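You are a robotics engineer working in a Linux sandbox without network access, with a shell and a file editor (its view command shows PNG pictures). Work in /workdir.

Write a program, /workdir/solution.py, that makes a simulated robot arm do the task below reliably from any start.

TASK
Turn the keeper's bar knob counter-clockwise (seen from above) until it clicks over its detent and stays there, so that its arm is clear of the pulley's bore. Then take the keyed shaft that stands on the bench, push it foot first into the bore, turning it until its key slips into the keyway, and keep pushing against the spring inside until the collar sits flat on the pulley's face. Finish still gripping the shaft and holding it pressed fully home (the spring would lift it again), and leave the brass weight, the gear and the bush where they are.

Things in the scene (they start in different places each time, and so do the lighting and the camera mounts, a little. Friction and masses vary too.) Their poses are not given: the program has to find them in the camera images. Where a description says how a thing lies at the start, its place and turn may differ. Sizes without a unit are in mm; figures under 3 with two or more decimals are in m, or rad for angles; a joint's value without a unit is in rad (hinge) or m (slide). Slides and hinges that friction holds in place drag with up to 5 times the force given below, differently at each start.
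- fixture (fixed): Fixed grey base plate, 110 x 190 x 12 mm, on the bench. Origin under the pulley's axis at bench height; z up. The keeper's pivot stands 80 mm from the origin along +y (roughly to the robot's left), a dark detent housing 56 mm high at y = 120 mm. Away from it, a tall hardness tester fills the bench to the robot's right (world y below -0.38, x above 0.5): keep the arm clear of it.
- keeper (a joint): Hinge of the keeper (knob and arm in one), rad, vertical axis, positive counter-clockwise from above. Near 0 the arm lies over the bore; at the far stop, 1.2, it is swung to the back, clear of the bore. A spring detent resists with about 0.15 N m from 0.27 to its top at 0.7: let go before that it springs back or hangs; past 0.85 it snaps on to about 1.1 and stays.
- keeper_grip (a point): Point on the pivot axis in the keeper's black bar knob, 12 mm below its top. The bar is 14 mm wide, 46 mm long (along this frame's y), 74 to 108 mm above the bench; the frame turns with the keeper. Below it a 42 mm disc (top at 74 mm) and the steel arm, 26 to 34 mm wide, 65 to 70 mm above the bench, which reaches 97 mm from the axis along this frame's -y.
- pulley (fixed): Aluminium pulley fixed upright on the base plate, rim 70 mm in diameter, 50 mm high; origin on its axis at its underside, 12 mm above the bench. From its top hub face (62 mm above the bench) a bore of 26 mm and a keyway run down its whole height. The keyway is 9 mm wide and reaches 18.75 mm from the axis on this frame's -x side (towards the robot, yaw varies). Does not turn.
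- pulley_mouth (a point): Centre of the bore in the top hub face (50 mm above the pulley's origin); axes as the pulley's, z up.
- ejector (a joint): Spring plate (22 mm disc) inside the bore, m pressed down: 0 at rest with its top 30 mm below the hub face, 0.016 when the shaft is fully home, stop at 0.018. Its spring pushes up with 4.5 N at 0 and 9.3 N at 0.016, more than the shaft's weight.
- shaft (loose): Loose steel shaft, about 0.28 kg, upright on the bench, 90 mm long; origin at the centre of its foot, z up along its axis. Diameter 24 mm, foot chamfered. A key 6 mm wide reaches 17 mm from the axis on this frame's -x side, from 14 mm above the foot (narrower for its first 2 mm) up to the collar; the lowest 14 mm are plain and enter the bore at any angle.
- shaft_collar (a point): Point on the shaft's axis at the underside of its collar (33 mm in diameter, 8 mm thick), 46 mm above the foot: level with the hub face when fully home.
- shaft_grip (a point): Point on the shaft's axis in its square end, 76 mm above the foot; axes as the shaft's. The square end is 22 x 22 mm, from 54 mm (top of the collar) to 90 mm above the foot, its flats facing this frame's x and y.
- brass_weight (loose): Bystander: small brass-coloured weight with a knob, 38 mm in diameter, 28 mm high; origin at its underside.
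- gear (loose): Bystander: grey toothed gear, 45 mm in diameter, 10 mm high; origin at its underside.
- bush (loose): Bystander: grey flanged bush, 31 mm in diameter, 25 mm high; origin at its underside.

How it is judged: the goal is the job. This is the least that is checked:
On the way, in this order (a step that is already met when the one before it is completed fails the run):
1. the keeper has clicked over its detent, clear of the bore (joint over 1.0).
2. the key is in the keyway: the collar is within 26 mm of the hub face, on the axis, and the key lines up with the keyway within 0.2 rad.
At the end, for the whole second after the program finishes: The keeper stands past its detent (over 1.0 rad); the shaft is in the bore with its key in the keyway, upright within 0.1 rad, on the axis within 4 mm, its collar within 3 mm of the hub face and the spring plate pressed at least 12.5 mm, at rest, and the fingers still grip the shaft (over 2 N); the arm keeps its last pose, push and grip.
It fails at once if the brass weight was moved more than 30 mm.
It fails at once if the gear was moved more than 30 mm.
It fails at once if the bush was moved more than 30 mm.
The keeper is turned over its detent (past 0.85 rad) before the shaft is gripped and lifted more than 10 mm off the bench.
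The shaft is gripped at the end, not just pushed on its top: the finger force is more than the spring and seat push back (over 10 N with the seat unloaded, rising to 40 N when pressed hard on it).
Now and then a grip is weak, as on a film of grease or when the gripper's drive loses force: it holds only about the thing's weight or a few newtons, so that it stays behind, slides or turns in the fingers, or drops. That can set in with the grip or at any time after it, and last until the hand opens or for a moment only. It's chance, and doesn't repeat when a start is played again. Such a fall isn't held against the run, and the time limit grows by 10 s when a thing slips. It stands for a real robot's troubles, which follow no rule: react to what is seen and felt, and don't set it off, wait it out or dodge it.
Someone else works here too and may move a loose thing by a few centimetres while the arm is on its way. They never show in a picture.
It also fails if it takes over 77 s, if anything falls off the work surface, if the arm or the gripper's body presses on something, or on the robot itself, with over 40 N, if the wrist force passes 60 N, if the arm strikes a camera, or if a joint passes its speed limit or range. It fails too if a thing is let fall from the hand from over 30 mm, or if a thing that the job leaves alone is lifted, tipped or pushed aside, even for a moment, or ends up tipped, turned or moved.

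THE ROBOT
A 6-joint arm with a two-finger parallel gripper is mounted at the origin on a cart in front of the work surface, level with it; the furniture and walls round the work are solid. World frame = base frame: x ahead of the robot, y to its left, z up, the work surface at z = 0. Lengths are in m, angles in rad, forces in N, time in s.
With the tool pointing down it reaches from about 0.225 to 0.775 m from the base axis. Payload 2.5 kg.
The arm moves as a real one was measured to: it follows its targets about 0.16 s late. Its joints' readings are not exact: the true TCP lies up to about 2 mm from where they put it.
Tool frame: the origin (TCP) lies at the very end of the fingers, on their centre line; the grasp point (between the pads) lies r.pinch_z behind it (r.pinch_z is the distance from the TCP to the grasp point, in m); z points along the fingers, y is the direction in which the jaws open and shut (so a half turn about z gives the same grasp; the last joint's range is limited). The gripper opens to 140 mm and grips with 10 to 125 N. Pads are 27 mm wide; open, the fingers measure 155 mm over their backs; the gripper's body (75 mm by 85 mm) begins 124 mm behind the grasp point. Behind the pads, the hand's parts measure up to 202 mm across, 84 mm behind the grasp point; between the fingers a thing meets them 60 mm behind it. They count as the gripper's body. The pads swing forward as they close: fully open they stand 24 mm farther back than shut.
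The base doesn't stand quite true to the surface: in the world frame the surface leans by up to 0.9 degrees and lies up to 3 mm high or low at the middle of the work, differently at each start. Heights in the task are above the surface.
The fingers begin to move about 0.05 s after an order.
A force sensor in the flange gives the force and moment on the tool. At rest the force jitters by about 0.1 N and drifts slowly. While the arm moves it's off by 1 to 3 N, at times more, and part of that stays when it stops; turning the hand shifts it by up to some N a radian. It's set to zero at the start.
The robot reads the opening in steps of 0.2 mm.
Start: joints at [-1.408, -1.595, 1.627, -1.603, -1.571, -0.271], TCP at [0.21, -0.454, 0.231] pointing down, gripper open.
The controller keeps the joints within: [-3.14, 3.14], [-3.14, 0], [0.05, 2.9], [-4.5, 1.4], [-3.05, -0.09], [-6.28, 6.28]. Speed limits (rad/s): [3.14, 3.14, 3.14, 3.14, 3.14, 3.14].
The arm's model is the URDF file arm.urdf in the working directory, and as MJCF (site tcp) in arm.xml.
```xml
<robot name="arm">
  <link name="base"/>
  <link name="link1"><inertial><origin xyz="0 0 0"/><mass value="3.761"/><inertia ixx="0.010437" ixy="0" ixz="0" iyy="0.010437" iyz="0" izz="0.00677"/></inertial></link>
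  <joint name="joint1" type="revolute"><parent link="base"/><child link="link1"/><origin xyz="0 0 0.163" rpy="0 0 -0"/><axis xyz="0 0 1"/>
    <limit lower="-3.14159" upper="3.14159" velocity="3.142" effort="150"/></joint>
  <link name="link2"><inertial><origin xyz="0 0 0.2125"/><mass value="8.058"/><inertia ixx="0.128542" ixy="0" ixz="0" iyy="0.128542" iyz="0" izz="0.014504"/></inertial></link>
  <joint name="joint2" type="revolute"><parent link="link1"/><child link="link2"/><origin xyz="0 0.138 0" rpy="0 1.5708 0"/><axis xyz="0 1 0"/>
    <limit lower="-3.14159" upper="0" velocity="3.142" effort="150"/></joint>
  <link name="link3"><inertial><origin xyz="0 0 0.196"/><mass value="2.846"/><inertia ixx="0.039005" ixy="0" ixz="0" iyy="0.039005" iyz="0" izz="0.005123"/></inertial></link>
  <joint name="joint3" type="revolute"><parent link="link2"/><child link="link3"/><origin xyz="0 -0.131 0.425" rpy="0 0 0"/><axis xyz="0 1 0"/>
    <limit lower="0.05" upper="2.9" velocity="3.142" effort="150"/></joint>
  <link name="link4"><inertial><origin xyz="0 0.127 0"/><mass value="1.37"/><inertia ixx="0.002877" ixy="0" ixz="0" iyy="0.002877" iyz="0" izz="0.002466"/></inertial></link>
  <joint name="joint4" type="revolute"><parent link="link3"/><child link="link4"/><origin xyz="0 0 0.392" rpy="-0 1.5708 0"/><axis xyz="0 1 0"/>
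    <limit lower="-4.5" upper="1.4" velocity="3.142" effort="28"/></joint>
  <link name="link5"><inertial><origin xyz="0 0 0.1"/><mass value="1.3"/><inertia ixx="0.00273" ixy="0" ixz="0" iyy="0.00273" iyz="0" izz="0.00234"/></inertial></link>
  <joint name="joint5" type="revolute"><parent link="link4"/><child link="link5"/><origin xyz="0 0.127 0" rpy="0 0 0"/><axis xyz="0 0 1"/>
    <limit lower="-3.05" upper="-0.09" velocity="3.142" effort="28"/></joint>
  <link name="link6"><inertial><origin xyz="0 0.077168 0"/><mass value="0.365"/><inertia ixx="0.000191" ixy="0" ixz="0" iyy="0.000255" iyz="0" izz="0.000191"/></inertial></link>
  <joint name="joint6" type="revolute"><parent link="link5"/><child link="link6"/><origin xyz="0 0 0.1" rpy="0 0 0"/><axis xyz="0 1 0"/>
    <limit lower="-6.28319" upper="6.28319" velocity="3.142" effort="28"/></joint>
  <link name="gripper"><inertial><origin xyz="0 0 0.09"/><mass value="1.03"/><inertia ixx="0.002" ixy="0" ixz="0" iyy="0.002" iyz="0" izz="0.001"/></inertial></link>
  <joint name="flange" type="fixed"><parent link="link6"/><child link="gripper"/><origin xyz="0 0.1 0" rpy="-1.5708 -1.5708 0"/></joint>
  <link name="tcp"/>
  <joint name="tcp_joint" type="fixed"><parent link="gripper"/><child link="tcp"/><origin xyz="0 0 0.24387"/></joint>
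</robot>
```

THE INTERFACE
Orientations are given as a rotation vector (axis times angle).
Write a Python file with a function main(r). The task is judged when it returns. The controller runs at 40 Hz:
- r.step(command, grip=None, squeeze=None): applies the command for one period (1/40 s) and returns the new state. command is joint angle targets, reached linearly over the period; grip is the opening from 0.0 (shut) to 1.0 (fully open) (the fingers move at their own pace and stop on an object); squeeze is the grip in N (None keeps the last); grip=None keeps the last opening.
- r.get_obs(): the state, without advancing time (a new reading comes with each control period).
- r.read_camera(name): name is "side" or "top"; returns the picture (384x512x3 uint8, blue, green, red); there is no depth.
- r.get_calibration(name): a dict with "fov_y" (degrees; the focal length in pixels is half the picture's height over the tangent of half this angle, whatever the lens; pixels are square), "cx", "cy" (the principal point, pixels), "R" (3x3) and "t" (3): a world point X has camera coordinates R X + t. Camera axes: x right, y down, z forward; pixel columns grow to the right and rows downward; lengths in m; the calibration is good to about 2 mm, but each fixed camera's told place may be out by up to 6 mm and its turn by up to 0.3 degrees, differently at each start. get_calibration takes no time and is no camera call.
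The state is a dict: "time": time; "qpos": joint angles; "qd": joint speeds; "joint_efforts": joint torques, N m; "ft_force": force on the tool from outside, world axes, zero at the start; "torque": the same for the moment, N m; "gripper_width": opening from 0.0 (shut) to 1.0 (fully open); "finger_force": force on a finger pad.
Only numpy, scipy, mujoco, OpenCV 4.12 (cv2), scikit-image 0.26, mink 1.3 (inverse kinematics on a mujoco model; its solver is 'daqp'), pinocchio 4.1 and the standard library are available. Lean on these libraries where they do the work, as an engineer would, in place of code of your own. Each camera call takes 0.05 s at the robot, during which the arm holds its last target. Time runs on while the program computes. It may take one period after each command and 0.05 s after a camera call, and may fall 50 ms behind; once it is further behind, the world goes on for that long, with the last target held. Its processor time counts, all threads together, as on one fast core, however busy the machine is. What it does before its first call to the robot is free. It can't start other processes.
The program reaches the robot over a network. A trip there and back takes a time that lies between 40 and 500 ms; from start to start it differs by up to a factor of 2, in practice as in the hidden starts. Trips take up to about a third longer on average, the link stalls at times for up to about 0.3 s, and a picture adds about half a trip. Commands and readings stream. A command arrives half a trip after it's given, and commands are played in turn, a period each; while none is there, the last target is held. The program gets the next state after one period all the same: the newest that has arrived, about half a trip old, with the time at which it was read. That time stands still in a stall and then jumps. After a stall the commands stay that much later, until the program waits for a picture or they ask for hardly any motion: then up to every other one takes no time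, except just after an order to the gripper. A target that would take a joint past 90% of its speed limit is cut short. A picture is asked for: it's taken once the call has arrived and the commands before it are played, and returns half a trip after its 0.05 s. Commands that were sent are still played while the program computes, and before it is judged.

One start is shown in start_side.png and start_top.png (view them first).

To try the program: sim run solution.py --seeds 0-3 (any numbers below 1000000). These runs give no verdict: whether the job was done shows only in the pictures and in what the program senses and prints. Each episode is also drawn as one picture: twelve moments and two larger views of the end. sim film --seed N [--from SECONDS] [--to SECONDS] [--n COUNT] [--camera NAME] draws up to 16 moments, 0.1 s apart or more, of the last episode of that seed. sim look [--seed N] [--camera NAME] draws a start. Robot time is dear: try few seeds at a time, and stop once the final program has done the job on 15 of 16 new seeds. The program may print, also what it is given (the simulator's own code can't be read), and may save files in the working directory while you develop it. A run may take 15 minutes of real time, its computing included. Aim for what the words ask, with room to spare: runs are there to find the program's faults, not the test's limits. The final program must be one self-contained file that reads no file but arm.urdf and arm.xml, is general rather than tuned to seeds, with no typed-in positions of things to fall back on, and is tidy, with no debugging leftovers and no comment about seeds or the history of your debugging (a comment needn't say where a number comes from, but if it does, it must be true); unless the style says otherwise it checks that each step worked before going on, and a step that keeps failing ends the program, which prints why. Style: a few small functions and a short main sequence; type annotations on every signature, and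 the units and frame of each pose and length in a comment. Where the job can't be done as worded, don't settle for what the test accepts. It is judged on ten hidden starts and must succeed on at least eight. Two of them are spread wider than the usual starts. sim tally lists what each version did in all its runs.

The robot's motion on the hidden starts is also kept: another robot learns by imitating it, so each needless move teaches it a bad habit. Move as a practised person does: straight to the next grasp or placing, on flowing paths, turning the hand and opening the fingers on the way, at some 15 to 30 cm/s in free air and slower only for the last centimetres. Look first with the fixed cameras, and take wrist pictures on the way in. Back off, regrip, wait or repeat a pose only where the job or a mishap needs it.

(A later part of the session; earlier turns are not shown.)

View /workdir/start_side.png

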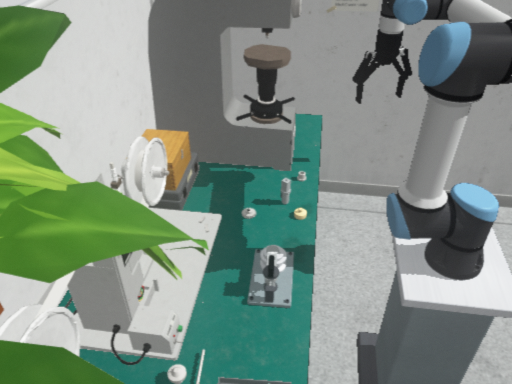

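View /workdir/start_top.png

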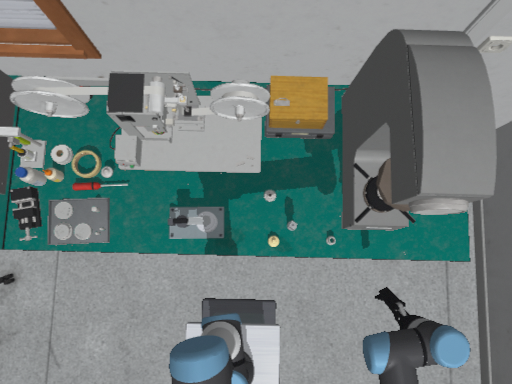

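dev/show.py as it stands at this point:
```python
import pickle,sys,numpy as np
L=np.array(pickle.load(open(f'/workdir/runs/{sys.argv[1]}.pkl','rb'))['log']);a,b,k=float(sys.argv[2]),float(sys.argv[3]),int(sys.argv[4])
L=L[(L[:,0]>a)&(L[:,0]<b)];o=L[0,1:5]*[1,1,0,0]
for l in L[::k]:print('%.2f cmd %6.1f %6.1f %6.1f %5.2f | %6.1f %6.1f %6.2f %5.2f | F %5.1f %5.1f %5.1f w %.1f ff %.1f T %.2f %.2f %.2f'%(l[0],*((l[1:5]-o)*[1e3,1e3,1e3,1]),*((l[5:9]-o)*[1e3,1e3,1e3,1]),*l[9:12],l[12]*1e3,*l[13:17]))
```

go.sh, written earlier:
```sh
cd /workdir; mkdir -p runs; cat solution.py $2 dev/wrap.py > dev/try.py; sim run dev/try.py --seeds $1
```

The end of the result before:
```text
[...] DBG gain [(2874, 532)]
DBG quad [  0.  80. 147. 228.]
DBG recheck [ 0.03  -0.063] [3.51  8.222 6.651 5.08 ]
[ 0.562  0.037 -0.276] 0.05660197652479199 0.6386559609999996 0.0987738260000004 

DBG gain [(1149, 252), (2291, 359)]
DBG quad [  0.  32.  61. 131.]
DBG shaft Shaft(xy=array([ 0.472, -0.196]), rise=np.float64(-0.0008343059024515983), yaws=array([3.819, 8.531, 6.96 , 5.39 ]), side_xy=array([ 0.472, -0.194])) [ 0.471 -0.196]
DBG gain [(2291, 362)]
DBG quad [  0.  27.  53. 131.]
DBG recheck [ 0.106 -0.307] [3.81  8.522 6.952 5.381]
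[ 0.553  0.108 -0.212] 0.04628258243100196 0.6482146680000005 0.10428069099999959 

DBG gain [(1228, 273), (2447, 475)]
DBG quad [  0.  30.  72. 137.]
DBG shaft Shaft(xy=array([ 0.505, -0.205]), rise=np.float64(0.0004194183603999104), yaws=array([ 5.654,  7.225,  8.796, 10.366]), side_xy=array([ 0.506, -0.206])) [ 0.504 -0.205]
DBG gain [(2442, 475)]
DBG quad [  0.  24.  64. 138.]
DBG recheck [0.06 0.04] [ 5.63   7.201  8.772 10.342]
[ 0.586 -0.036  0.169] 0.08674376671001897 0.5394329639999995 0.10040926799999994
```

```bash
cd /workdir; bash dev/go.sh 0-2
```

```text
seed 0: ran (23.76 s, 1.17 s of it while the program computed)
  peaks (forces smoothed over 0.04 s; joint_speed as a share of its limit): {'wrist_N': 30.75, 'joint_speed': 0.46}
  printed:
    DBG gain [(1190, 312), (1428, 288)]
    DBG quad [  0.  57. 121. 155.]
    DBG shaft Shaft(xy=array([ 0.609, -0.304]), rise=np.float64(-0.004063892005549603), yaws=array([3.44 , 8.152, 6.582, 5.011]), side_xy=array([ 0.609, -0.296])) [ 0.609 -0.304]
    DBG pivot offset [-0.365 -3.605]
    DBG keeper 1.1 9.5333
    DBG keyway -0.04356113066087941 0.25063424116015204
    DBG gain [(1601, 282)]
    DBG quad [  0.  29.  66. 131.]
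    DBG recheck [0.103 0.177] [3.407 8.119 6.548 4.978]
    DBG picked 0.020034 50.4048619401874 [ 0.25  -0.263  1.454] 12.0417
    DBG insert 15.2583 [0.551 0.034 0.126 1.527]
    DBG depth 0.047149305649600015 [-8.525  1.07  30.218] [  1.08    0.541 -47.149   0.116] [ 0.791 -0.081  1.98   0.116] 22.15
    /workdir/runs/14125971.pkl
seed 1: ran (23.72 s, 1.29 s of it while the program computed)
  peaks (forces smoothed over 0.04 s; joint_speed as a share of its limit): {'wrist_N': 35.94, 'joint_speed': 0.7}
  printed:
    DBG gain [(1043, 202), (2195, 341)]
    DBG quad [  0.  49. 111. 171.]
    DBG shaft Shaft(xy=array([ 0.422, -0.182]), rise=np.float64(0.0027161893359243868), yaws=array([3.237, 7.95 , 6.379, 4.808]), side_xy=array([ 0.421, -0.187])) [ 0.422 -0.182]
    DBG pivot offset [ 3.833 -4.636]
    DBG keeper 1.1 10.2917
    DBG keyway 0.17157001070151218 -0.0976864397617958
    DBG gain [(2205, 348)]
    DBG quad [  0.  50. 109. 169.]
    DBG recheck [-0.042 -0.004] [3.227 7.939 6.369 4.798]
    DBG picked 0.020034 49.79209899902344 [0.198 0.467 3.897] 12.8083
    DBG insert 16.1833 [ 0.491  0.217  0.123 -4.541]
    DBG depth 0.04440594164832748 [-10.102  -3.25   35.391] [ -0.476  -1.3   -44.406   0.069] [ 0.604 -0.078  1.967  0.069] 22.2833
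    /workdir/runs/14126290.pkl
seed 2: ran (20.59 s, 1.24 s of it while the program computed)
  peaks (forces smoothed over 0.04 s; joint_speed as a share of its limit): {'wrist_N': 34.0, 'joint_speed': 0.62}; upsets: ['shaft was moved 19 mm at 8.7 s']
  printed:
    DBG gain [(1122, 207), (2913, 561)]
    DBG quad [ 0.  3. 23. 48.]
    DBG shaft Shaft(xy=array([ 0.482, -0.15 ]), rise=np.float64(-0.0031623617431235772), yaws=array([5.608, 0.896, 2.467, 4.038]), side_xy=array([ 0.483, -0.145])) [ 0.481 -0.15 ]
    DBG pivot offset [-5.572 -5.525]
    DBG keeper 1.1 9.225
    DBG keyway -0.6971006333680771 -0.4507266256446552
    DBG gain [(2976, 602)]
    DBG quad [ 0.  1. 31. 74.]
    DBG recheck [16.281 -8.897] [2.314 0.743 5.455 3.884]
    DBG picked 0.020034 50.16930008748233 [-0.412 -0.027  4.314] 11.7583
    DBG insert 15.075 [ 0.559  0.066  0.126 -5.409]
    DBG depth 0.015200271665215398 [-6.268  0.411 26.439] [  0.747  -0.072 -15.2     0.112] [ 0.747 -0.072  1.985  0.112] 18.9667
    /workdir/runs/14122081.pkl
seed 0 drawn, picture: /workdir/pics/film_18_0.png
seed 1 drawn, picture: /workdir/pics/film_18_1.png
seed 2 drawn, picture: /workdir/pics/film_18_2.png
3 run
```

```bash
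cd /workdir; python dev/show.py 14125971 4 7.8 5; echo; python dev/show.py 14125971 11.5 23 6; echo;  python dev/show.py 14126290 15.5 23 6; echo;  python dev/show.py 14122081 15 23 6
```

View /workdir/pics/film_18_0.png

```text
4.02 cmd    0.0    0.0  123.3 -1.82 |  -11.7  -19.1 149.36 -1.80 | F   4.0  -1.1   0.5 w 54.1 ff 0.0 T 0.06 -0.22 0.00
4.14 cmd    0.0    0.0  108.3 -1.82 |   -3.5   -5.8 139.02 -1.81 | F   4.6  -2.5   0.4 w 54.1 ff 0.0 T 0.03 -0.22 0.00
4.25 cmd    0.0    0.0   95.1 -1.82 |   -0.9   -1.6 127.47 -1.82 | F   4.8  -2.7   0.9 w 54.1 ff 0.0 T -0.05 -0.20 -0.00
4.39 cmd    0.0    0.0   87.2 -1.82 |   -0.1   -0.2 111.14 -1.82 | F   4.0  -2.2   0.0 w 54.1 ff 0.0 T -0.08 -0.14 -0.01
4.52 cmd    0.0    0.0   85.1 -1.82 |   -0.0   -0.0  98.00 -1.82 | F   4.4  -2.2  -0.4 w 54.1 ff 0.0 T -0.08 -0.14 0.01
4.64 cmd    0.0    0.0   85.0 -1.82 |   -0.1    0.0  89.44 -1.82 | F   4.5  -2.4  -0.3 w 54.1 ff 0.0 T -0.10 -0.15 0.01
4.77 cmd    0.0    0.0   85.0 -1.82 |   -0.1    0.0  86.02 -1.82 | F   0.7  -0.5  -0.0 w 54.1 ff 0.0 T -0.09 -0.14 0.00
4.88 cmd    0.0    0.0   85.0 -1.82 |   -0.0    0.0  85.22 -1.82 | F   0.1  -0.0   0.1 w 33.8 ff 0.0 T -0.09 -0.14 -0.00
5.02 cmd    0.0    0.0   85.0 -1.82 |    0.4   -0.0  85.18 -1.82 | F   4.3  -0.2   0.4 w 13.4 ff 14.0 T -0.13 -1.08 0.02
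5.14 cmd    0.4   -0.0   85.0 -1.82 |    0.4   -0.0  85.18 -1.82 | F   3.2  -0.1   0.0 w 13.4 ff 14.0 T -0.12 -1.01 0.02
5.27 cmd    0.5   -0.0   85.0 -1.82 |    0.4   -0.0  85.17 -1.82 | F   2.6  -0.1   0.6 w 13.4 ff 14.2 T -0.13 -0.64 0.02
5.39 cmd    0.5   -0.1   85.0 -1.80 |    0.5   -0.1  85.17 -1.82 | F   0.5  -0.1   2.1 w 13.4 ff 14.4 T -0.12 -0.01 0.02
5.52 cmd    0.5   -0.1   85.0 -1.74 |    0.5   -0.1  85.16 -1.82 | F  -0.7  -0.3   2.8 w 13.4 ff 14.4 T -0.16 0.24 -0.03
5.64 cmd    0.5   -0.1   85.0 -1.66 |    0.5   -0.1  85.16 -1.80 | F  -1.5   0.1   3.2 w 13.4 ff 14.5 T -0.13 0.49 -0.05
5.76 cmd    0.5   -0.1   85.0 -1.58 |    0.4   -0.1  85.16 -1.75 | F  -2.3   0.2   4.1 w 13.4 ff 14.6 T -0.06 0.89 -0.04
5.88 cmd    0.2   -0.1   85.0 -1.49 |    0.3   -0.1  85.15 -1.68 | F  -4.5   0.4   5.5 w 13.4 ff 14.8 T -0.08 1.50 -0.05
6.02 cmd   -0.3   -0.0   85.0 -1.40 |    0.0   -0.0  85.14 -1.59 | F  -7.0   1.5   6.5 w 13.4 ff 15.0 T -0.04 2.06 -0.05
6.13 cmd   -0.8   -0.1   85.0 -1.31 |   -0.2   -0.1  85.15 -1.51 | F  -7.5   0.8   5.8 w 13.4 ff 15.0 T -0.25 1.89 -0.21
6.27 cmd   -1.2   -0.2   85.0 -1.23 |   -0.5   -0.1  85.15 -1.42 | F  -7.6   0.5   5.1 w 13.4 ff 14.9 T -0.30 1.52 -0.14
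6.39 cmd   -1.5   -0.3   85.0 -1.14 |   -0.9   -0.2  85.15 -1.33 | F  -6.6   0.8   4.3 w 13.4 ff 14.8 T -0.30 1.17 -0.14
6.52 cmd   -1.9   -0.4   85.0 -1.05 |   -1.2   -0.3  85.15 -1.24 | F  -6.9   1.2   3.4 w 13.4 ff 14.7 T -0.26 0.95 -0.10
6.64 cmd   -2.2   -0.6   85.0 -0.96 |   -1.5   -0.4  85.16 -1.15 | F  -6.4   1.6   3.4 w 13.4 ff 14.6 T -0.24 0.76 -0.05
6.77 cmd   -2.5   -0.7   85.0 -0.88 |   -1.8   -0.5  85.16 -1.07 | F  -6.6   1.3   2.8 w 13.4 ff 14.5 T -0.23 0.58 -0.04
6.88 cmd   -2.8   -0.9   85.0 -0.81 |   -2.1   -0.6  85.16 -0.98 | F  -6.5   1.8   3.0 w 13.4 ff 14.4 T -0.23 0.40 0.02
7.00 cmd   -2.9   -1.0   85.0 -0.77 |   -2.3   -0.8  85.16 -0.90 | F  -7.0   2.0   2.2 w 13.4 ff 14.4 T -0.21 0.28 0.04
7.13 cmd   -3.0   -1.0   85.0 -0.77 |   -2.6   -0.9  85.17 -0.83 | F  -7.1   2.2   2.0 w 13.4 ff 14.3 T -0.18 0.05 0.07
7.27 cmd   -3.0   -1.0   85.0 -0.77 |   -2.7   -1.0  85.17 -0.78 | F  -6.0   2.5   0.6 w 13.4 ff 14.2 T -0.09 -0.36 0.01
7.37 cmd   -3.0   -1.0   87.4 -0.77 |   -2.9   -1.0  85.02 -0.77 | F  -6.7   2.6  -0.2 w 29.5 ff 0.0 T -0.01 0.11 0.02
7.51 cmd   -3.0   -1.0   97.6 -0.77 |   -3.0   -1.0  85.13 -0.77 | F  -6.7   2.8  -0.3 w 57.8 ff 0.0 T 0.01 0.08 0.01
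7.64 cmd   -2.8   -3.1  115.4 -0.77 |   -3.1   -1.0  87.64 -0.77 | F  -6.7   2.8  -0.9 w 58.0 ff 0.0 T 0.01 0.09 0.01
7.77 cmd   -1.7  -15.7  129.9 -0.78 |   -3.1   -1.1  96.79 -0.77 | F  -7.2   3.2  -1.2 w 58.0 ff 0.0 T 0.03 0.11 0.02

11.51 cmd    0.0    0.0   60.3 -1.27 |    0.0   -0.0  75.69 -1.27 | F  -3.2   2.2  -0.8 w 58.0 ff 0.0 T -0.01 -0.05 -0.00
11.64 cmd    0.0    0.0   60.0 -1.27 |   -0.1    0.1  65.37 -1.27 | F  -3.6   2.1   0.5 w 58.0 ff 0.0 T -0.00 -0.03 0.00
11.81 cmd    0.0    0.0   60.0 -1.27 |   -0.1    0.0  60.71 -1.27 | F  -0.5   0.5  -0.1 w 58.0 ff 0.0 T -0.01 -0.05 0.00
11.95 cmd    0.0    0.0   60.0 -1.27 |   -0.0    0.0  60.08 -1.27 | F   0.1   0.1  -0.2 w 31.6 ff 0.0 T -0.01 -0.05 0.00
12.11 cmd    0.0   -0.0   60.0 -1.27 |    0.2   -0.2  60.28 -1.27 | F   0.2  -0.2   1.9 w 20.0 ff 50.4 T -0.10 -0.10 0.01
12.25 cmd    0.0   -0.0   63.2 -1.27 |    0.2   -0.2  60.28 -1.27 | F   0.1  -0.0   2.3 w 20.0 ff 50.4 T -0.09 -0.09 -0.01
12.40 cmd    0.0   -0.0   77.2 -1.27 |   -0.0    0.0  60.45 -1.27 | F  -0.1   0.0  -2.3 w 20.0 ff 49.9 T 0.01 -0.01 -0.00
12.56 cmd   -0.2    0.9   99.4 -1.26 |   -0.3    0.3  65.88 -1.27 | F  -0.3   0.8  -4.6 w 20.0 ff 49.9 T -0.00 -0.03 -0.00
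12.70 cmd   -1.9   11.3  116.8 -1.18 |   -0.2    0.3  80.59 -1.27 | F  -0.3  -0.3  -4.5 w 20.0 ff 49.9 T -0.01 -0.04 0.01
12.83 cmd   -6.2   36.5  124.7 -0.97 |   -0.4    2.1  98.89 -1.25 | F  -0.7  -0.6  -3.3 w 20.0 ff 50.0 T -0.17 -0.06 -0.01
13.01 cmd  -11.4   67.4  129.1 -0.72 |   -2.9   17.1 117.00 -1.13 | F  -0.4  -1.7  -2.7 w 20.0 ff 50.0 T -0.19 -0.05 -0.00
13.16 cmd  -16.7   98.6  133.3 -0.46 |   -7.2   43.0 124.64 -0.92 | F  -2.2  -0.2  -2.7 w 20.0 ff 50.0 T -0.04 0.06 0.00
13.29 cmd  -21.9  129.7  137.5 -0.21 |  -11.7   69.9 128.95 -0.70 | F  -4.2   0.2  -4.3 w 20.0 ff 50.0 T -0.01 0.11 0.00
13.45 cmd  -27.2  160.8  141.6  0.05 |  -17.2  102.6 133.50 -0.43 | F  -6.4  -0.0  -2.5 w 20.0 ff 50.0 T -0.05 0.18 0.04
13.60 cmd  -32.4  192.0  145.8  0.30 |  -22.4  133.7 137.71 -0.18 | F  -8.0  -1.5  -4.4 w 20.0 ff 50.0 T -0.09 0.23 0.05
13.75 cmd  -37.7  223.1  150.0  0.56 |  -27.7  164.8 141.90  0.08 | F  -9.4  -2.8  -3.4 w 20.0 ff 50.0 T -0.12 0.27 0.06
13.90 cmd  -42.9  254.2  154.2  0.81 |  -33.0  196.0 146.10  0.33 | F -10.9  -5.5  -3.4 w 20.0 ff 50.0 T -0.20 0.31 0.11
14.05 cmd  -48.2  285.3  158.4  1.07 |  -38.2  227.1 150.28  0.59 | F -11.3  -6.7  -3.0 w 20.0 ff 50.0 T -0.25 0.31 0.11
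14.18 cmd  -53.3  315.5  162.1  1.31 |  -42.9  254.7 154.00  0.81 | F -10.6  -8.2  -3.1 w 20.0 ff 50.0 T -0.31 0.29 0.13
14.34 cmd  -56.7  335.9  160.7  1.48 |  -48.4  287.5 158.47  1.08 | F  -9.5 -10.4  -3.4 w 20.0 ff 50.0 T -0.36 0.28 0.14
14.50 cmd  -57.7  341.6  151.7  1.53 |  -53.5  317.5 161.40  1.33 | F  -8.6 -11.2  -2.8 w 20.0 ff 50.0 T -0.26 0.27 0.15
14.66 cmd  -57.7  341.7  140.9  1.53 |  -56.7  335.6 158.22  1.47 | F  -8.2 -12.5  -2.9 w 20.0 ff 50.0 T -0.28 0.24 0.15
14.81 cmd  -57.7  341.7  135.0  1.53 |  -57.7  340.8 149.03  1.52 | F  -7.4 -12.8  -2.5 w 20.0 ff 49.9 T -0.40 0.24 0.15
14.95 cmd  -57.7  341.7  134.0  1.53 |  -57.9  341.6 140.17  1.53 | F  -7.6 -13.4  -3.7 w 20.0 ff 49.9 T -0.44 0.20 0.14
15.11 cmd  -57.7  341.7  134.0  1.53 |  -58.0  341.8 135.04  1.53 | F  -2.6  -4.5  -1.1 w 20.0 ff 49.9 T -0.46 0.23 0.14
15.26 cmd  -57.7  341.7  134.0  1.53 |  -58.0  341.8 133.91  1.53 | F  -0.3  -0.7  -0.0 w 20.0 ff 49.9 T -0.45 0.23 0.14
15.41 cmd  -57.7  341.7  129.6  1.53 |  -58.0  341.8 133.75  1.53 | F  -0.0  -0.6   0.1 w 20.0 ff 49.9 T -0.46 0.22 0.15
15.55 cmd  -57.7  341.7  127.7  1.53 |  -57.9  341.8 132.46  1.53 | F  -0.2  -0.9  -0.1 w 20.0 ff 49.9 T -0.48 0.21 0.15
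15.69 cmd  -57.7  341.7  127.2  1.53 |  -58.0  341.8 129.37  1.53 | F   0.5  -0.3  -0.5 w 20.0 ff 49.9 T -0.45 0.20 0.14
15.86 cmd  -57.7  341.7  126.5  1.53 |  -58.0  341.8 127.46  1.53 | F  -0.1  -0.2  -0.3 w 20.0 ff 49.9 T -0.45 0.22 0.14
16.01 cmd  -57.7  341.7  125.5  1.53 |  -58.0  341.8 126.84  1.53 | F  -0.1   0.2  -0.0 w 20.0 ff 49.9 T -0.41 0.22 0.14
16.15 cmd  -57.7  341.7  124.7  1.53 |  -58.0  341.8 126.00  1.53 | F  -0.1  -0.1  -0.3 w 20.0 ff 49.9 T -0.45 0.22 0.16
16.30 cmd  -57.7  341.7  123.8  1.53 |  -58.0  341.8 125.12  1.53 | F   0.0  -0.3  -0.1 w 20.0 ff 49.9 T -0.45 0.23 0.14
16.40 cmd  -57.7  341.7  123.0  1.53 |  -58.0  341.8 124.57  1.53 | F  -0.6  -0.5  -0.1 w 20.0 ff 49.9 T -0.45 0.22 0.13
16.61 cmd  -57.7  341.7  122.2  1.53 |  -58.0  341.8 123.46  1.53 | F   0.2  -0.1  -0.3 w 20.0 ff 49.9 T -0.46 0.20 0.14
16.76 cmd  -57.7  341.7  121.4  1.53 |  -58.0  341.8 122.86  1.53 | F  -0.2   0.2  -0.2 w 20.0 ff 49.9 T -0.45 0.23 0.12
16.91 cmd  -57.7  341.7  120.7  1.53 |  -57.9  341.8 122.08  1.53 | F   0.4  -0.0   0.1 w 20.0 ff 49.9 T -0.34 0.14 0.15
17.05 cmd  -57.7  341.7  120.0  1.53 |  -57.8  341.9 121.45  1.53 | F   0.6   0.4   1.2 w 20.0 ff 49.9 T -0.01 0.01 0.14
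17.21 cmd  -57.7  341.7  118.7  1.53 |  -57.7  342.0 120.88  1.53 | F   0.4   1.5   3.8 w 20.0 ff 50.3 T 0.27 0.18 0.14
17.35 cmd  -57.7  341.7  115.3  1.53 |  -57.7  342.2 120.11  1.53 | F   1.4   1.9   0.5 w 20.0 ff 49.9 T 0.52 -0.38 0.15
17.49 cmd  -57.7  341.7  114.4  1.53 |  -57.7  342.2 118.96  1.53 | F   1.3   1.8   0.4 w 20.0 ff 49.9 T 0.54 -0.34 0.14
17.66 cmd  -57.6  342.0  114.1  1.53 |  -57.7  342.2 115.90  1.53 | F   1.2   2.7   0.1 w 20.0 ff 49.9 T 0.67 -0.43 0.15
17.80 cmd  -57.5  342.3  113.4  1.53 |  -57.7  342.3 114.56  1.53 | F   1.4   3.2   0.6 w 20.0 ff 49.9 T 0.69 -0.42 0.15
17.94 cmd  -57.4  342.4  112.5  1.53 |  -57.6  342.4 113.94  1.53 | F   1.1   2.2   0.4 w 20.0 ff 49.9 T 0.35 -0.24 0.13
18.10 cmd  -57.4  342.4  111.8  1.53 |  -57.6  342.5 113.08  1.53 | F   1.1   1.3   0.5 w 20.0 ff 49.9 T 0.12 -0.11 0.15
18.25 cmd  -57.4  342.4  110.9  1.53 |  -57.6  342.6 112.26  1.53 | F   0.5   0.8   0.2 w 20.0 ff 49.9 T 0.00 -0.05 0.14
18.39 cmd  -57.4  342.4  110.1  1.53 |  -57.6  342.6 111.50  1.53 | F   0.7   0.5   0.3 w 20.0 ff 49.9 T -0.01 -0.05 0.14
18.56 cmd  -57.4  342.4  109.3  1.53 |  -57.6  342.6 110.58  1.53 | F   0.5   0.7   0.6 w 20.0 ff 49.9 T 0.01 -0.06 0.14
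18.70 cmd  -57.4  342.4  108.5  1.53 |  -57.6  342.6 109.82  1.53 | F   0.8   0.9   0.1 w 20.0 ff 49.9 T 0.02 -0.06 0.13
18.86 cmd  -57.4  342.4  107.7  1.53 |  -57.6  342.6 108.95  1.53 | F   0.7   1.1   0.2 w 20.0 ff 49.9 T 0.02 -0.06 0.14
19.00 cmd  -57.4  342.4  106.9  1.53 |  -57.6  342.6 108.19  1.53 | F   0.8   0.4   0.1 w 20.0 ff 49.9 T 0.00 -0.07 0.14
19.15 cmd  -57.4  342.4  106.0  1.53 |  -57.6  342.6 107.38  1.53 | F   1.1   0.8   0.2 w 20.0 ff 49.9 T 0.03 -0.07 0.14
19.31 cmd  -57.4  342.4  103.4  1.53 |  -57.6  342.6 106.52  1.53 | F   0.6   1.1   0.1 w 20.0 ff 49.9 T 0.03 -0.07 0.13
19.45 cmd  -57.4  342.4   98.9  1.53 |  -57.5  342.6 105.64  1.53 | F   0.4   1.1   0.3 w 20.0 ff 49.9 T 0.03 -0.05 0.15
19.61 cmd  -57.4  342.4   94.4  1.53 |  -57.5  342.6 102.37  1.53 | F   1.1   1.4   0.1 w 20.0 ff 49.9 T 0.07 -0.07 0.14
19.76 cmd  -57.4  342.4   89.9  1.53 |  -57.5  342.6  98.07  1.53 | F   0.6   1.1   0.3 w 20.0 ff 49.9 T 0.09 -0.11 0.15
19.90 cmd  -57.4  342.4   85.5  1.53 |  -57.4  342.6  94.02  1.53 | F  -0.5   0.9   3.6 w 20.0 ff 50.3 T 0.03 0.35 0.15
20.05 cmd  -57.4  342.4   83.7  1.53 |  -57.4  342.6  89.72  1.53 | F  -0.8   0.9   5.7 w 20.0 ff 50.4 T 0.07 0.51 0.14
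20.21 cmd  -57.4  342.4   83.2  1.53 |  -57.4  342.6  85.76  1.53 | F  -0.9   0.9   7.0 w 20.0 ff 50.5 T 0.07 0.60 0.15
20.35 cmd  -57.4  342.4   82.8  1.53 |  -57.3  342.5  84.14  1.53 | F  -1.2   0.9   7.5 w 20.0 ff 50.5 T 0.07 0.69 0.15
20.51 cmd  -57.4  342.4   82.0  1.53 |  -57.3  342.5  83.48  1.53 | F  -0.9   0.8   7.7 w 20.0 ff 50.6 T 0.07 0.72 0.16
20.66 cmd  -57.4  342.4   81.4  1.53 |  -57.3  342.5  82.86  1.53 | F  -0.9   0.8   7.7 w 20.0 ff 50.6 T 0.07 0.73 0.14
20.79 cmd  -57.4  342.4   80.8  1.53 |  -57.3  342.5  82.27  1.53 | F  -1.2   0.9   8.1 w 20.0 ff 50.6 T 0.07 0.76 0.14
20.93 cmd  -57.4  342.4   80.1  1.53 |  -57.3  342.5  81.68  1.53 | F  -1.5   0.9   8.1 w 20.0 ff 50.6 T 0.08 0.80 0.15
21.11 cmd  -57.4  342.4   79.5  1.53 |  -57.3  342.5  80.97  1.53 | F  -1.4   0.8   8.8 w 20.0 ff 50.6 T 0.07 0.77 0.15
21.25 cmd  -57.4  342.4   78.9  1.53 |  -57.3  342.5  80.39  1.53 | F  -1.4   1.0   8.9 w 20.0 ff 50.6 T 0.09 0.81 0.14
21.41 cmd  -57.4  342.4   78.3  1.53 |  -57.3  342.5  79.73  1.53 | F  -1.8   1.5   9.4 w 20.0 ff 50.7 T 0.09 0.84 0.14
21.54 cmd  -57.4  342.4   77.7  1.53 |  -57.3  342.5  79.22  1.53 | F  -2.1   1.4  10.5 w 20.0 ff 51.0 T 0.07 1.09 0.15
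21.71 cmd  -57.4  342.4   77.3  1.53 |  -57.0  342.4  79.07  1.53 | F  -3.6   0.8  17.0 w 20.0 ff 51.5 T 0.01 1.60 0.17
21.83 cmd  -57.4  342.4   77.1  1.53 |  -56.8  342.3  78.98  1.53 | F  -5.3   1.1  23.1 w 20.2 ff 52.0 T 0.02 2.26 0.16
22.01 cmd  -57.4  342.4   77.0  1.53 |  -56.7  342.3  78.90  1.53 | F  -7.2   0.9  28.0 w 20.2 ff 52.4 T 0.06 2.87 0.15
22.15 cmd  -57.4  342.4   76.9  1.53 |  -56.7  342.3  78.88  1.53 | F  -8.3   1.0  30.0 w 20.2 ff 52.6 T 0.07 3.15 0.13

15.51 cmd    0.0    0.0  141.2 -4.54 |   -2.1  -13.9 157.73 -4.43 | F  -4.0   9.9  -2.7 w 20.0 ff 49.2 T 0.24 0.01 0.08
15.67 cmd    0.0    0.0  133.1 -4.54 |   -0.5   -2.6 150.08 -4.52 | F  -4.0  10.0  -3.2 w 20.0 ff 49.2 T 0.16 0.01 0.11
15.81 cmd    0.0    0.0  130.7 -4.54 |   -0.2   -0.4 142.29 -4.54 | F  -3.4   9.8  -3.6 w 20.0 ff 49.2 T 0.06 0.03 0.09
15.96 cmd    0.0    0.0  130.6 -4.54 |   -0.2   -0.1 134.70 -4.54 | F  -3.6   9.4  -3.1 w 20.0 ff 49.2 T 0.04 0.01 0.11
16.11 cmd    0.0    0.0  130.6 -4.54 |   -0.3   -0.1 131.21 -4.54 | F  -0.5   0.8  -0.3 w 20.0 ff 49.2 T 0.06 0.03 0.10
16.25 cmd    0.0    0.0  128.4 -4.54 |   -0.2   -0.0 130.51 -4.54 | F  -0.1   0.4   0.1 w 20.0 ff 49.2 T 0.05 0.04 0.11
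16.41 cmd    0.0    0.0  125.0 -4.54 |   -0.2   -0.0 130.23 -4.54 | F  -0.0   0.4   0.6 w 20.0 ff 49.2 T 0.03 0.03 0.09
16.56 cmd    0.0    0.0  124.0 -4.54 |   -0.2   -0.0 127.42 -4.54 | F  -0.1   0.7  -0.3 w 20.0 ff 49.2 T 0.05 0.03 0.10
16.70 cmd    0.0    0.0  123.6 -4.54 |   -0.2   -0.0 124.91 -4.54 | F  -0.2   0.6   0.2 w 20.0 ff 49.2 T 0.05 0.01 0.10
16.86 cmd    0.0    0.0  122.6 -4.54 |   -0.2   -0.0 123.82 -4.54 | F  -0.1   0.6  -0.1 w 20.0 ff 49.2 T 0.04 0.04 0.09
17.01 cmd    0.0    0.0  121.8 -4.54 |   -0.2   -0.0 123.14 -4.54 | F  -0.1   0.4   0.3 w 20.0 ff 49.2 T 0.04 0.04 0.10
17.16 cmd    0.0    0.0  120.9 -4.54 |   -0.2   -0.0 122.23 -4.54 | F  -0.1   0.7   0.4 w 20.0 ff 49.2 T 0.05 0.03 0.10
17.31 cmd    0.0    0.0  120.1 -4.54 |   -0.2   -0.1 121.44 -4.54 | F  -0.1   0.2   0.6 w 20.0 ff 49.4 T -0.25 0.14 0.08
17.46 cmd    0.0    0.0  119.3 -4.54 |   -0.2   -0.3 120.68 -4.54 | F  -0.8  -1.4   2.7 w 20.0 ff 49.6 T -0.88 0.50 0.10
17.62 cmd   -0.2   -0.3  118.6 -4.54 |   -0.1   -0.5 119.98 -4.54 | F  -2.3  -2.7   6.2 w 20.0 ff 50.1 T -1.37 1.13 0.11
17.76 cmd   -0.4   -0.5  117.8 -4.54 |   -0.4   -0.6 118.93 -4.54 | F  -1.9  -2.4   1.3 w 20.0 ff 49.4 T -1.36 0.80 0.10
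17.91 cmd   -0.5   -0.7  116.9 -4.54 |   -0.5   -0.8 118.16 -4.54 | F  -1.0  -2.0   1.1 w 20.0 ff 49.4 T -1.10 0.54 0.09
18.05 cmd   -0.5   -0.7  115.4 -4.54 |   -0.7   -0.9 117.41 -4.54 | F  -0.8  -1.3   0.7 w 20.0 ff 49.3 T -0.81 0.35 0.10
18.21 cmd   -0.5   -0.7  112.0 -4.54 |   -0.8   -1.0 116.47 -4.54 | F  -0.6  -1.4   0.5 w 20.0 ff 49.3 T -0.67 0.31 0.10
18.36 cmd   -0.5   -0.7  111.0 -4.54 |   -0.7   -1.0 114.24 -4.54 | F  -0.6  -1.3   0.6 w 20.0 ff 49.3 T -0.72 0.32 0.08
18.49 cmd   -0.5   -0.7  110.6 -4.54 |   -0.8   -1.0 111.96 -4.54 | F  -1.0  -1.3   0.6 w 20.0 ff 49.3 T -0.69 0.32 0.10
18.67 cmd   -0.5   -0.7  109.6 -4.54 |   -0.8   -1.0 110.73 -4.54 | F  -0.5  -1.3   0.3 w 20.0 ff 49.3 T -0.71 0.34 0.09
18.81 cmd   -0.5   -0.7  108.7 -4.54 |   -0.8   -1.0 110.09 -4.54 | F  -0.5  -1.5   0.4 w 20.0 ff 49.3 T -0.75 0.36 0.08
18.96 cmd   -0.5   -0.7  107.9 -4.54 |   -0.8   -1.0 109.15 -4.54 | F  -0.3  -1.9   0.5 w 20.0 ff 49.3 T -0.74 0.35 0.10
19.09 cmd   -0.5   -0.7  107.0 -4.54 |   -0.8   -1.0 108.41 -4.54 | F  -0.5  -2.0   0.5 w 20.0 ff 49.3 T -0.75 0.36 0.09
19.27 cmd   -0.5   -0.7  106.2 -4.54 |   -0.8   -1.0 107.41 -4.54 | F  -0.7  -1.9   0.5 w 20.0 ff 49.3 T -0.75 0.35 0.09
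19.42 cmd   -0.5   -0.7  105.3 -4.54 |   -0.8   -1.0 106.58 -4.54 | F  -0.3  -1.7   0.2 w 20.0 ff 49.3 T -0.77 0.36 0.10
19.56 cmd   -0.5   -0.7  104.5 -4.54 |   -0.8   -1.0 105.77 -4.54 | F  -0.5  -1.9   0.4 w 20.0 ff 49.3 T -0.76 0.35 0.08
19.72 cmd   -0.5   -0.7  103.6 -4.54 |   -0.8   -1.0 104.87 -4.54 | F  -1.2  -1.6   0.7 w 20.0 ff 49.3 T -0.77 0.37 0.12
19.87 cmd   -0.5   -0.7  102.8 -4.54 |   -0.8   -1.0 104.01 -4.54 | F  -0.8  -1.9   0.4 w 20.0 ff 49.3 T -0.78 0.35 0.11
20.01 cmd   -0.5   -0.7  100.1 -4.54 |   -0.8   -1.0 103.21 -4.54 | F  -0.8  -1.5   0.4 w 20.0 ff 49.3 T -0.78 0.36 0.10
20.16 cmd   -0.5   -0.7   95.6 -4.54 |   -0.8   -1.0 102.20 -4.54 | F  -1.1  -1.4   0.6 w 20.0 ff 49.3 T -0.85 0.42 0.10
20.31 cmd   -0.5   -0.7   91.1 -4.54 |   -0.8   -1.0  98.99 -4.54 | F  -1.0  -1.5   0.3 w 20.0 ff 49.3 T -0.84 0.44 0.10
20.46 cmd   -0.5   -0.7   86.6 -4.54 |   -0.8   -1.1  94.67 -4.54 | F  -0.5  -1.7   0.3 w 20.0 ff 49.3 T -0.87 0.44 0.09
20.62 cmd   -0.7   -0.9   82.2 -4.54 |   -0.7   -1.1  90.26 -4.54 | F  -2.8  -2.8   6.1 w 20.0 ff 50.1 T -1.10 1.22 0.09
20.76 cmd   -0.9   -1.1   80.3 -4.54 |   -0.7   -1.1  86.09 -4.54 | F  -3.4  -2.7   7.7 w 20.0 ff 50.2 T -1.09 1.38 0.12
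20.91 cmd   -1.0   -1.2   79.8 -4.54 |   -0.8   -1.2  82.41 -4.54 | F  -2.9  -2.0   7.9 w 20.0 ff 50.3 T -0.77 1.13 0.10
21.07 cmd   -1.0   -1.2   79.4 -4.54 |   -0.9   -1.3  80.69 -4.54 | F  -2.4  -1.2   9.0 w 20.0 ff 50.3 T -0.61 1.07 0.10
21.21 cmd   -1.1   -1.2   78.7 -4.54 |   -0.9   -1.3  80.14 -4.54 | F  -1.9  -1.3   9.0 w 20.0 ff 50.3 T -0.55 1.00 0.09
21.36 cmd   -1.1   -1.2   78.1 -4.54 |   -1.0   -1.3  79.54 -4.54 | F  -2.0  -0.7   9.1 w 20.0 ff 50.3 T -0.47 0.95 0.10
21.50 cmd   -1.1   -1.2   77.5 -4.54 |   -1.0   -1.3  78.93 -4.54 | F  -2.3  -0.7   9.7 w 20.0 ff 50.3 T -0.48 0.98 0.10
21.64 cmd   -1.1   -1.2   76.9 -4.54 |   -0.9   -1.3  78.57 -4.54 | F  -3.4  -1.0  15.1 w 20.0 ff 51.1 T -0.67 1.72 0.10
21.81 cmd   -1.1   -1.2   76.6 -4.54 |   -0.7   -1.3  78.42 -4.54 | F  -5.9  -2.1  23.2 w 20.0 ff 52.0 T -0.94 2.81 0.11
21.97 cmd   -1.1   -1.2   76.4 -4.54 |   -0.6   -1.3  78.32 -4.54 | F  -8.2  -2.5  29.4 w 20.0 ff 52.6 T -1.17 3.59 0.12
22.11 cmd   -1.1   -1.2   76.3 -4.54 |   -0.5   -1.3  78.28 -4.54 | F  -9.3  -2.8  32.8 w 20.0 ff 52.9 T -1.28 4.03 0.13
22.26 cmd   -1.1   -1.2   76.3 -4.54 |   -0.5   -1.3  78.24 -4.54 | F  -9.9  -3.1  35.1 w 20.0 ff 53.1 T -1.38 4.30 0.13

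15.01 cmd    0.0    0.0  133.6 -5.41 |   -0.2    0.0 133.77 -5.41 | F   0.1   0.6  -0.0 w 20.0 ff 49.6 T -0.02 -0.03 0.01
15.16 cmd    0.0    0.0  131.3 -5.41 |   -0.2    0.0 133.38 -5.41 | F  -0.2   0.4   0.1 w 20.0 ff 49.6 T -0.01 -0.02 0.01
15.31 cmd    0.0    0.0  127.9 -5.41 |   -0.1    0.0 133.01 -5.41 | F  -0.0   0.3   0.4 w 20.0 ff 49.6 T -0.04 -0.04 0.02
15.46 cmd    0.0    0.0  126.9 -5.41 |   -0.2    0.0 129.97 -5.41 | F   0.2   0.1   0.3 w 20.0 ff 49.6 T -0.03 -0.03 0.00
15.60 cmd    0.0    0.0  126.5 -5.41 |   -0.2    0.0 127.66 -5.41 | F  -0.2   0.1   0.1 w 20.0 ff 49.6 T -0.02 -0.04 0.00
15.76 cmd    0.0    0.0  125.4 -5.41 |   -0.2    0.0 126.68 -5.41 | F   0.2   0.1   0.2 w 20.0 ff 49.6 T -0.02 -0.01 0.02
15.90 cmd    0.0    0.0  124.6 -5.41 |   -0.2    0.0 125.96 -5.41 | F   0.2   0.4   0.1 w 20.0 ff 49.6 T -0.03 -0.03 0.03
16.06 cmd    0.0    0.0  123.7 -5.41 |   -0.2    0.0 124.99 -5.41 | F   0.1   0.1   0.6 w 20.0 ff 49.6 T -0.03 -0.03 0.01
16.21 cmd    0.0    0.0  122.9 -5.41 |   -0.2    0.0 124.15 -5.41 | F   0.4  -0.1   0.2 w 20.0 ff 49.6 T -0.03 -0.03 0.01
16.35 cmd    0.0    0.0  122.0 -5.41 |   -0.2    0.0 123.32 -5.41 | F   0.6   0.0   0.2 w 20.0 ff 49.6 T -0.03 -0.03 0.02
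16.51 cmd    0.0    0.0  121.1 -5.41 |   -0.2    0.0 122.41 -5.41 | F   0.5  -0.1   0.1 w 20.0 ff 49.6 T -0.02 -0.04 0.01
16.66 cmd    0.0    0.0  120.3 -5.41 |   -0.2    0.0 121.54 -5.41 | F   0.4   0.2   0.1 w 20.0 ff 49.6 T 0.00 -0.02 0.01
16.79 cmd    0.0    0.0  119.4 -5.41 |   -0.2    0.0 120.77 -5.41 | F   0.2  -0.5  -0.2 w 20.0 ff 49.6 T -0.02 -0.03 -0.00
16.96 cmd    0.0    0.0  118.9 -5.41 |   -0.2    0.0 119.83 -5.41 | F   0.2  -0.3  -0.2 w 20.0 ff 49.6 T -0.01 -0.03 -0.01
17.11 cmd    0.0    0.0  115.2 -5.41 |   -0.2    0.0 119.42 -5.41 | F   0.2  -0.1  -0.2 w 20.0 ff 49.6 T -0.02 -0.02 -0.01
17.24 cmd    0.0    0.0  114.0 -5.41 |   -0.2    0.0 118.92 -5.41 | F   0.0  -0.1  -0.1 w 20.0 ff 49.6 T -0.01 -0.02 0.00
17.41 cmd    0.0    0.0  113.7 -5.41 |   -0.2    0.0 116.22 -5.41 | F  -0.0   0.4  -0.1 w 20.0 ff 49.6 T -0.01 -0.03 0.00
17.56 cmd    0.0    0.0  113.2 -5.41 |   -0.2    0.0 114.30 -5.41 | F   0.5  -0.1  -0.3 w 20.0 ff 49.6 T -0.00 -0.02 0.02
17.71 cmd    0.0    0.0  112.2 -5.41 |   -0.2    0.0 113.50 -5.41 | F   0.4  -0.5  -0.2 w 20.0 ff 49.6 T -0.03 -0.02 0.01
17.86 cmd    0.0    0.0  111.4 -5.41 |   -0.2    0.0 112.64 -5.41 | F   0.1  -0.0   0.1 w 20.0 ff 49.6 T -0.02 -0.02 0.01
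18.01 cmd    0.0    0.0  110.5 -5.41 |   -0.2    0.0 111.76 -5.41 | F   0.1  -0.1   0.1 w 20.0 ff 49.6 T -0.02 -0.02 0.02
18.16 cmd    0.0    0.0  109.7 -5.41 |    0.0   -0.0 111.26 -5.41 | F  -0.7  -0.1   6.0 w 20.0 ff 50.2 T 0.00 0.48 0.02
18.31 cmd    0.0    0.0  109.3 -5.41 |    0.3   -0.0 110.95 -5.41 | F  -2.2   0.1  13.1 w 20.0 ff 50.9 T 0.04 0.96 0.04
18.46 cmd    0.0    0.0  108.9 -5.41 |    0.5   -0.1 110.73 -5.41 | F  -3.5  -0.2  18.2 w 20.0 ff 51.4 T 0.07 1.36 0.05
18.61 cmd    0.0    0.0  108.7 -5.41 |    0.6   -0.1 110.58 -5.41 | F  -5.0  -0.0  21.5 w 20.0 ff 51.8 T 0.11 1.74 0.08
18.75 cmd    0.0    0.0  108.6 -5.41 |    0.7   -0.1 110.48 -5.41 | F  -5.5  -0.2  23.9 w 20.0 ff 52.0 T 0.14 1.99 0.07
18.91 cmd    0.0    0.0  108.5 -5.41 |    0.7   -0.1 110.39 -5.41 | F  -6.1  -0.1  25.7 w 20.0 ff 52.2 T 0.18 2.22 0.08
18.97 cmd    0.0    0.0  108.4 -5.41 |    0.7   -0.1 110.38 -5.41 | F  -6.3   0.4  26.4 w 20.0 ff 52.2 T 0.20 2.25 0.09
```

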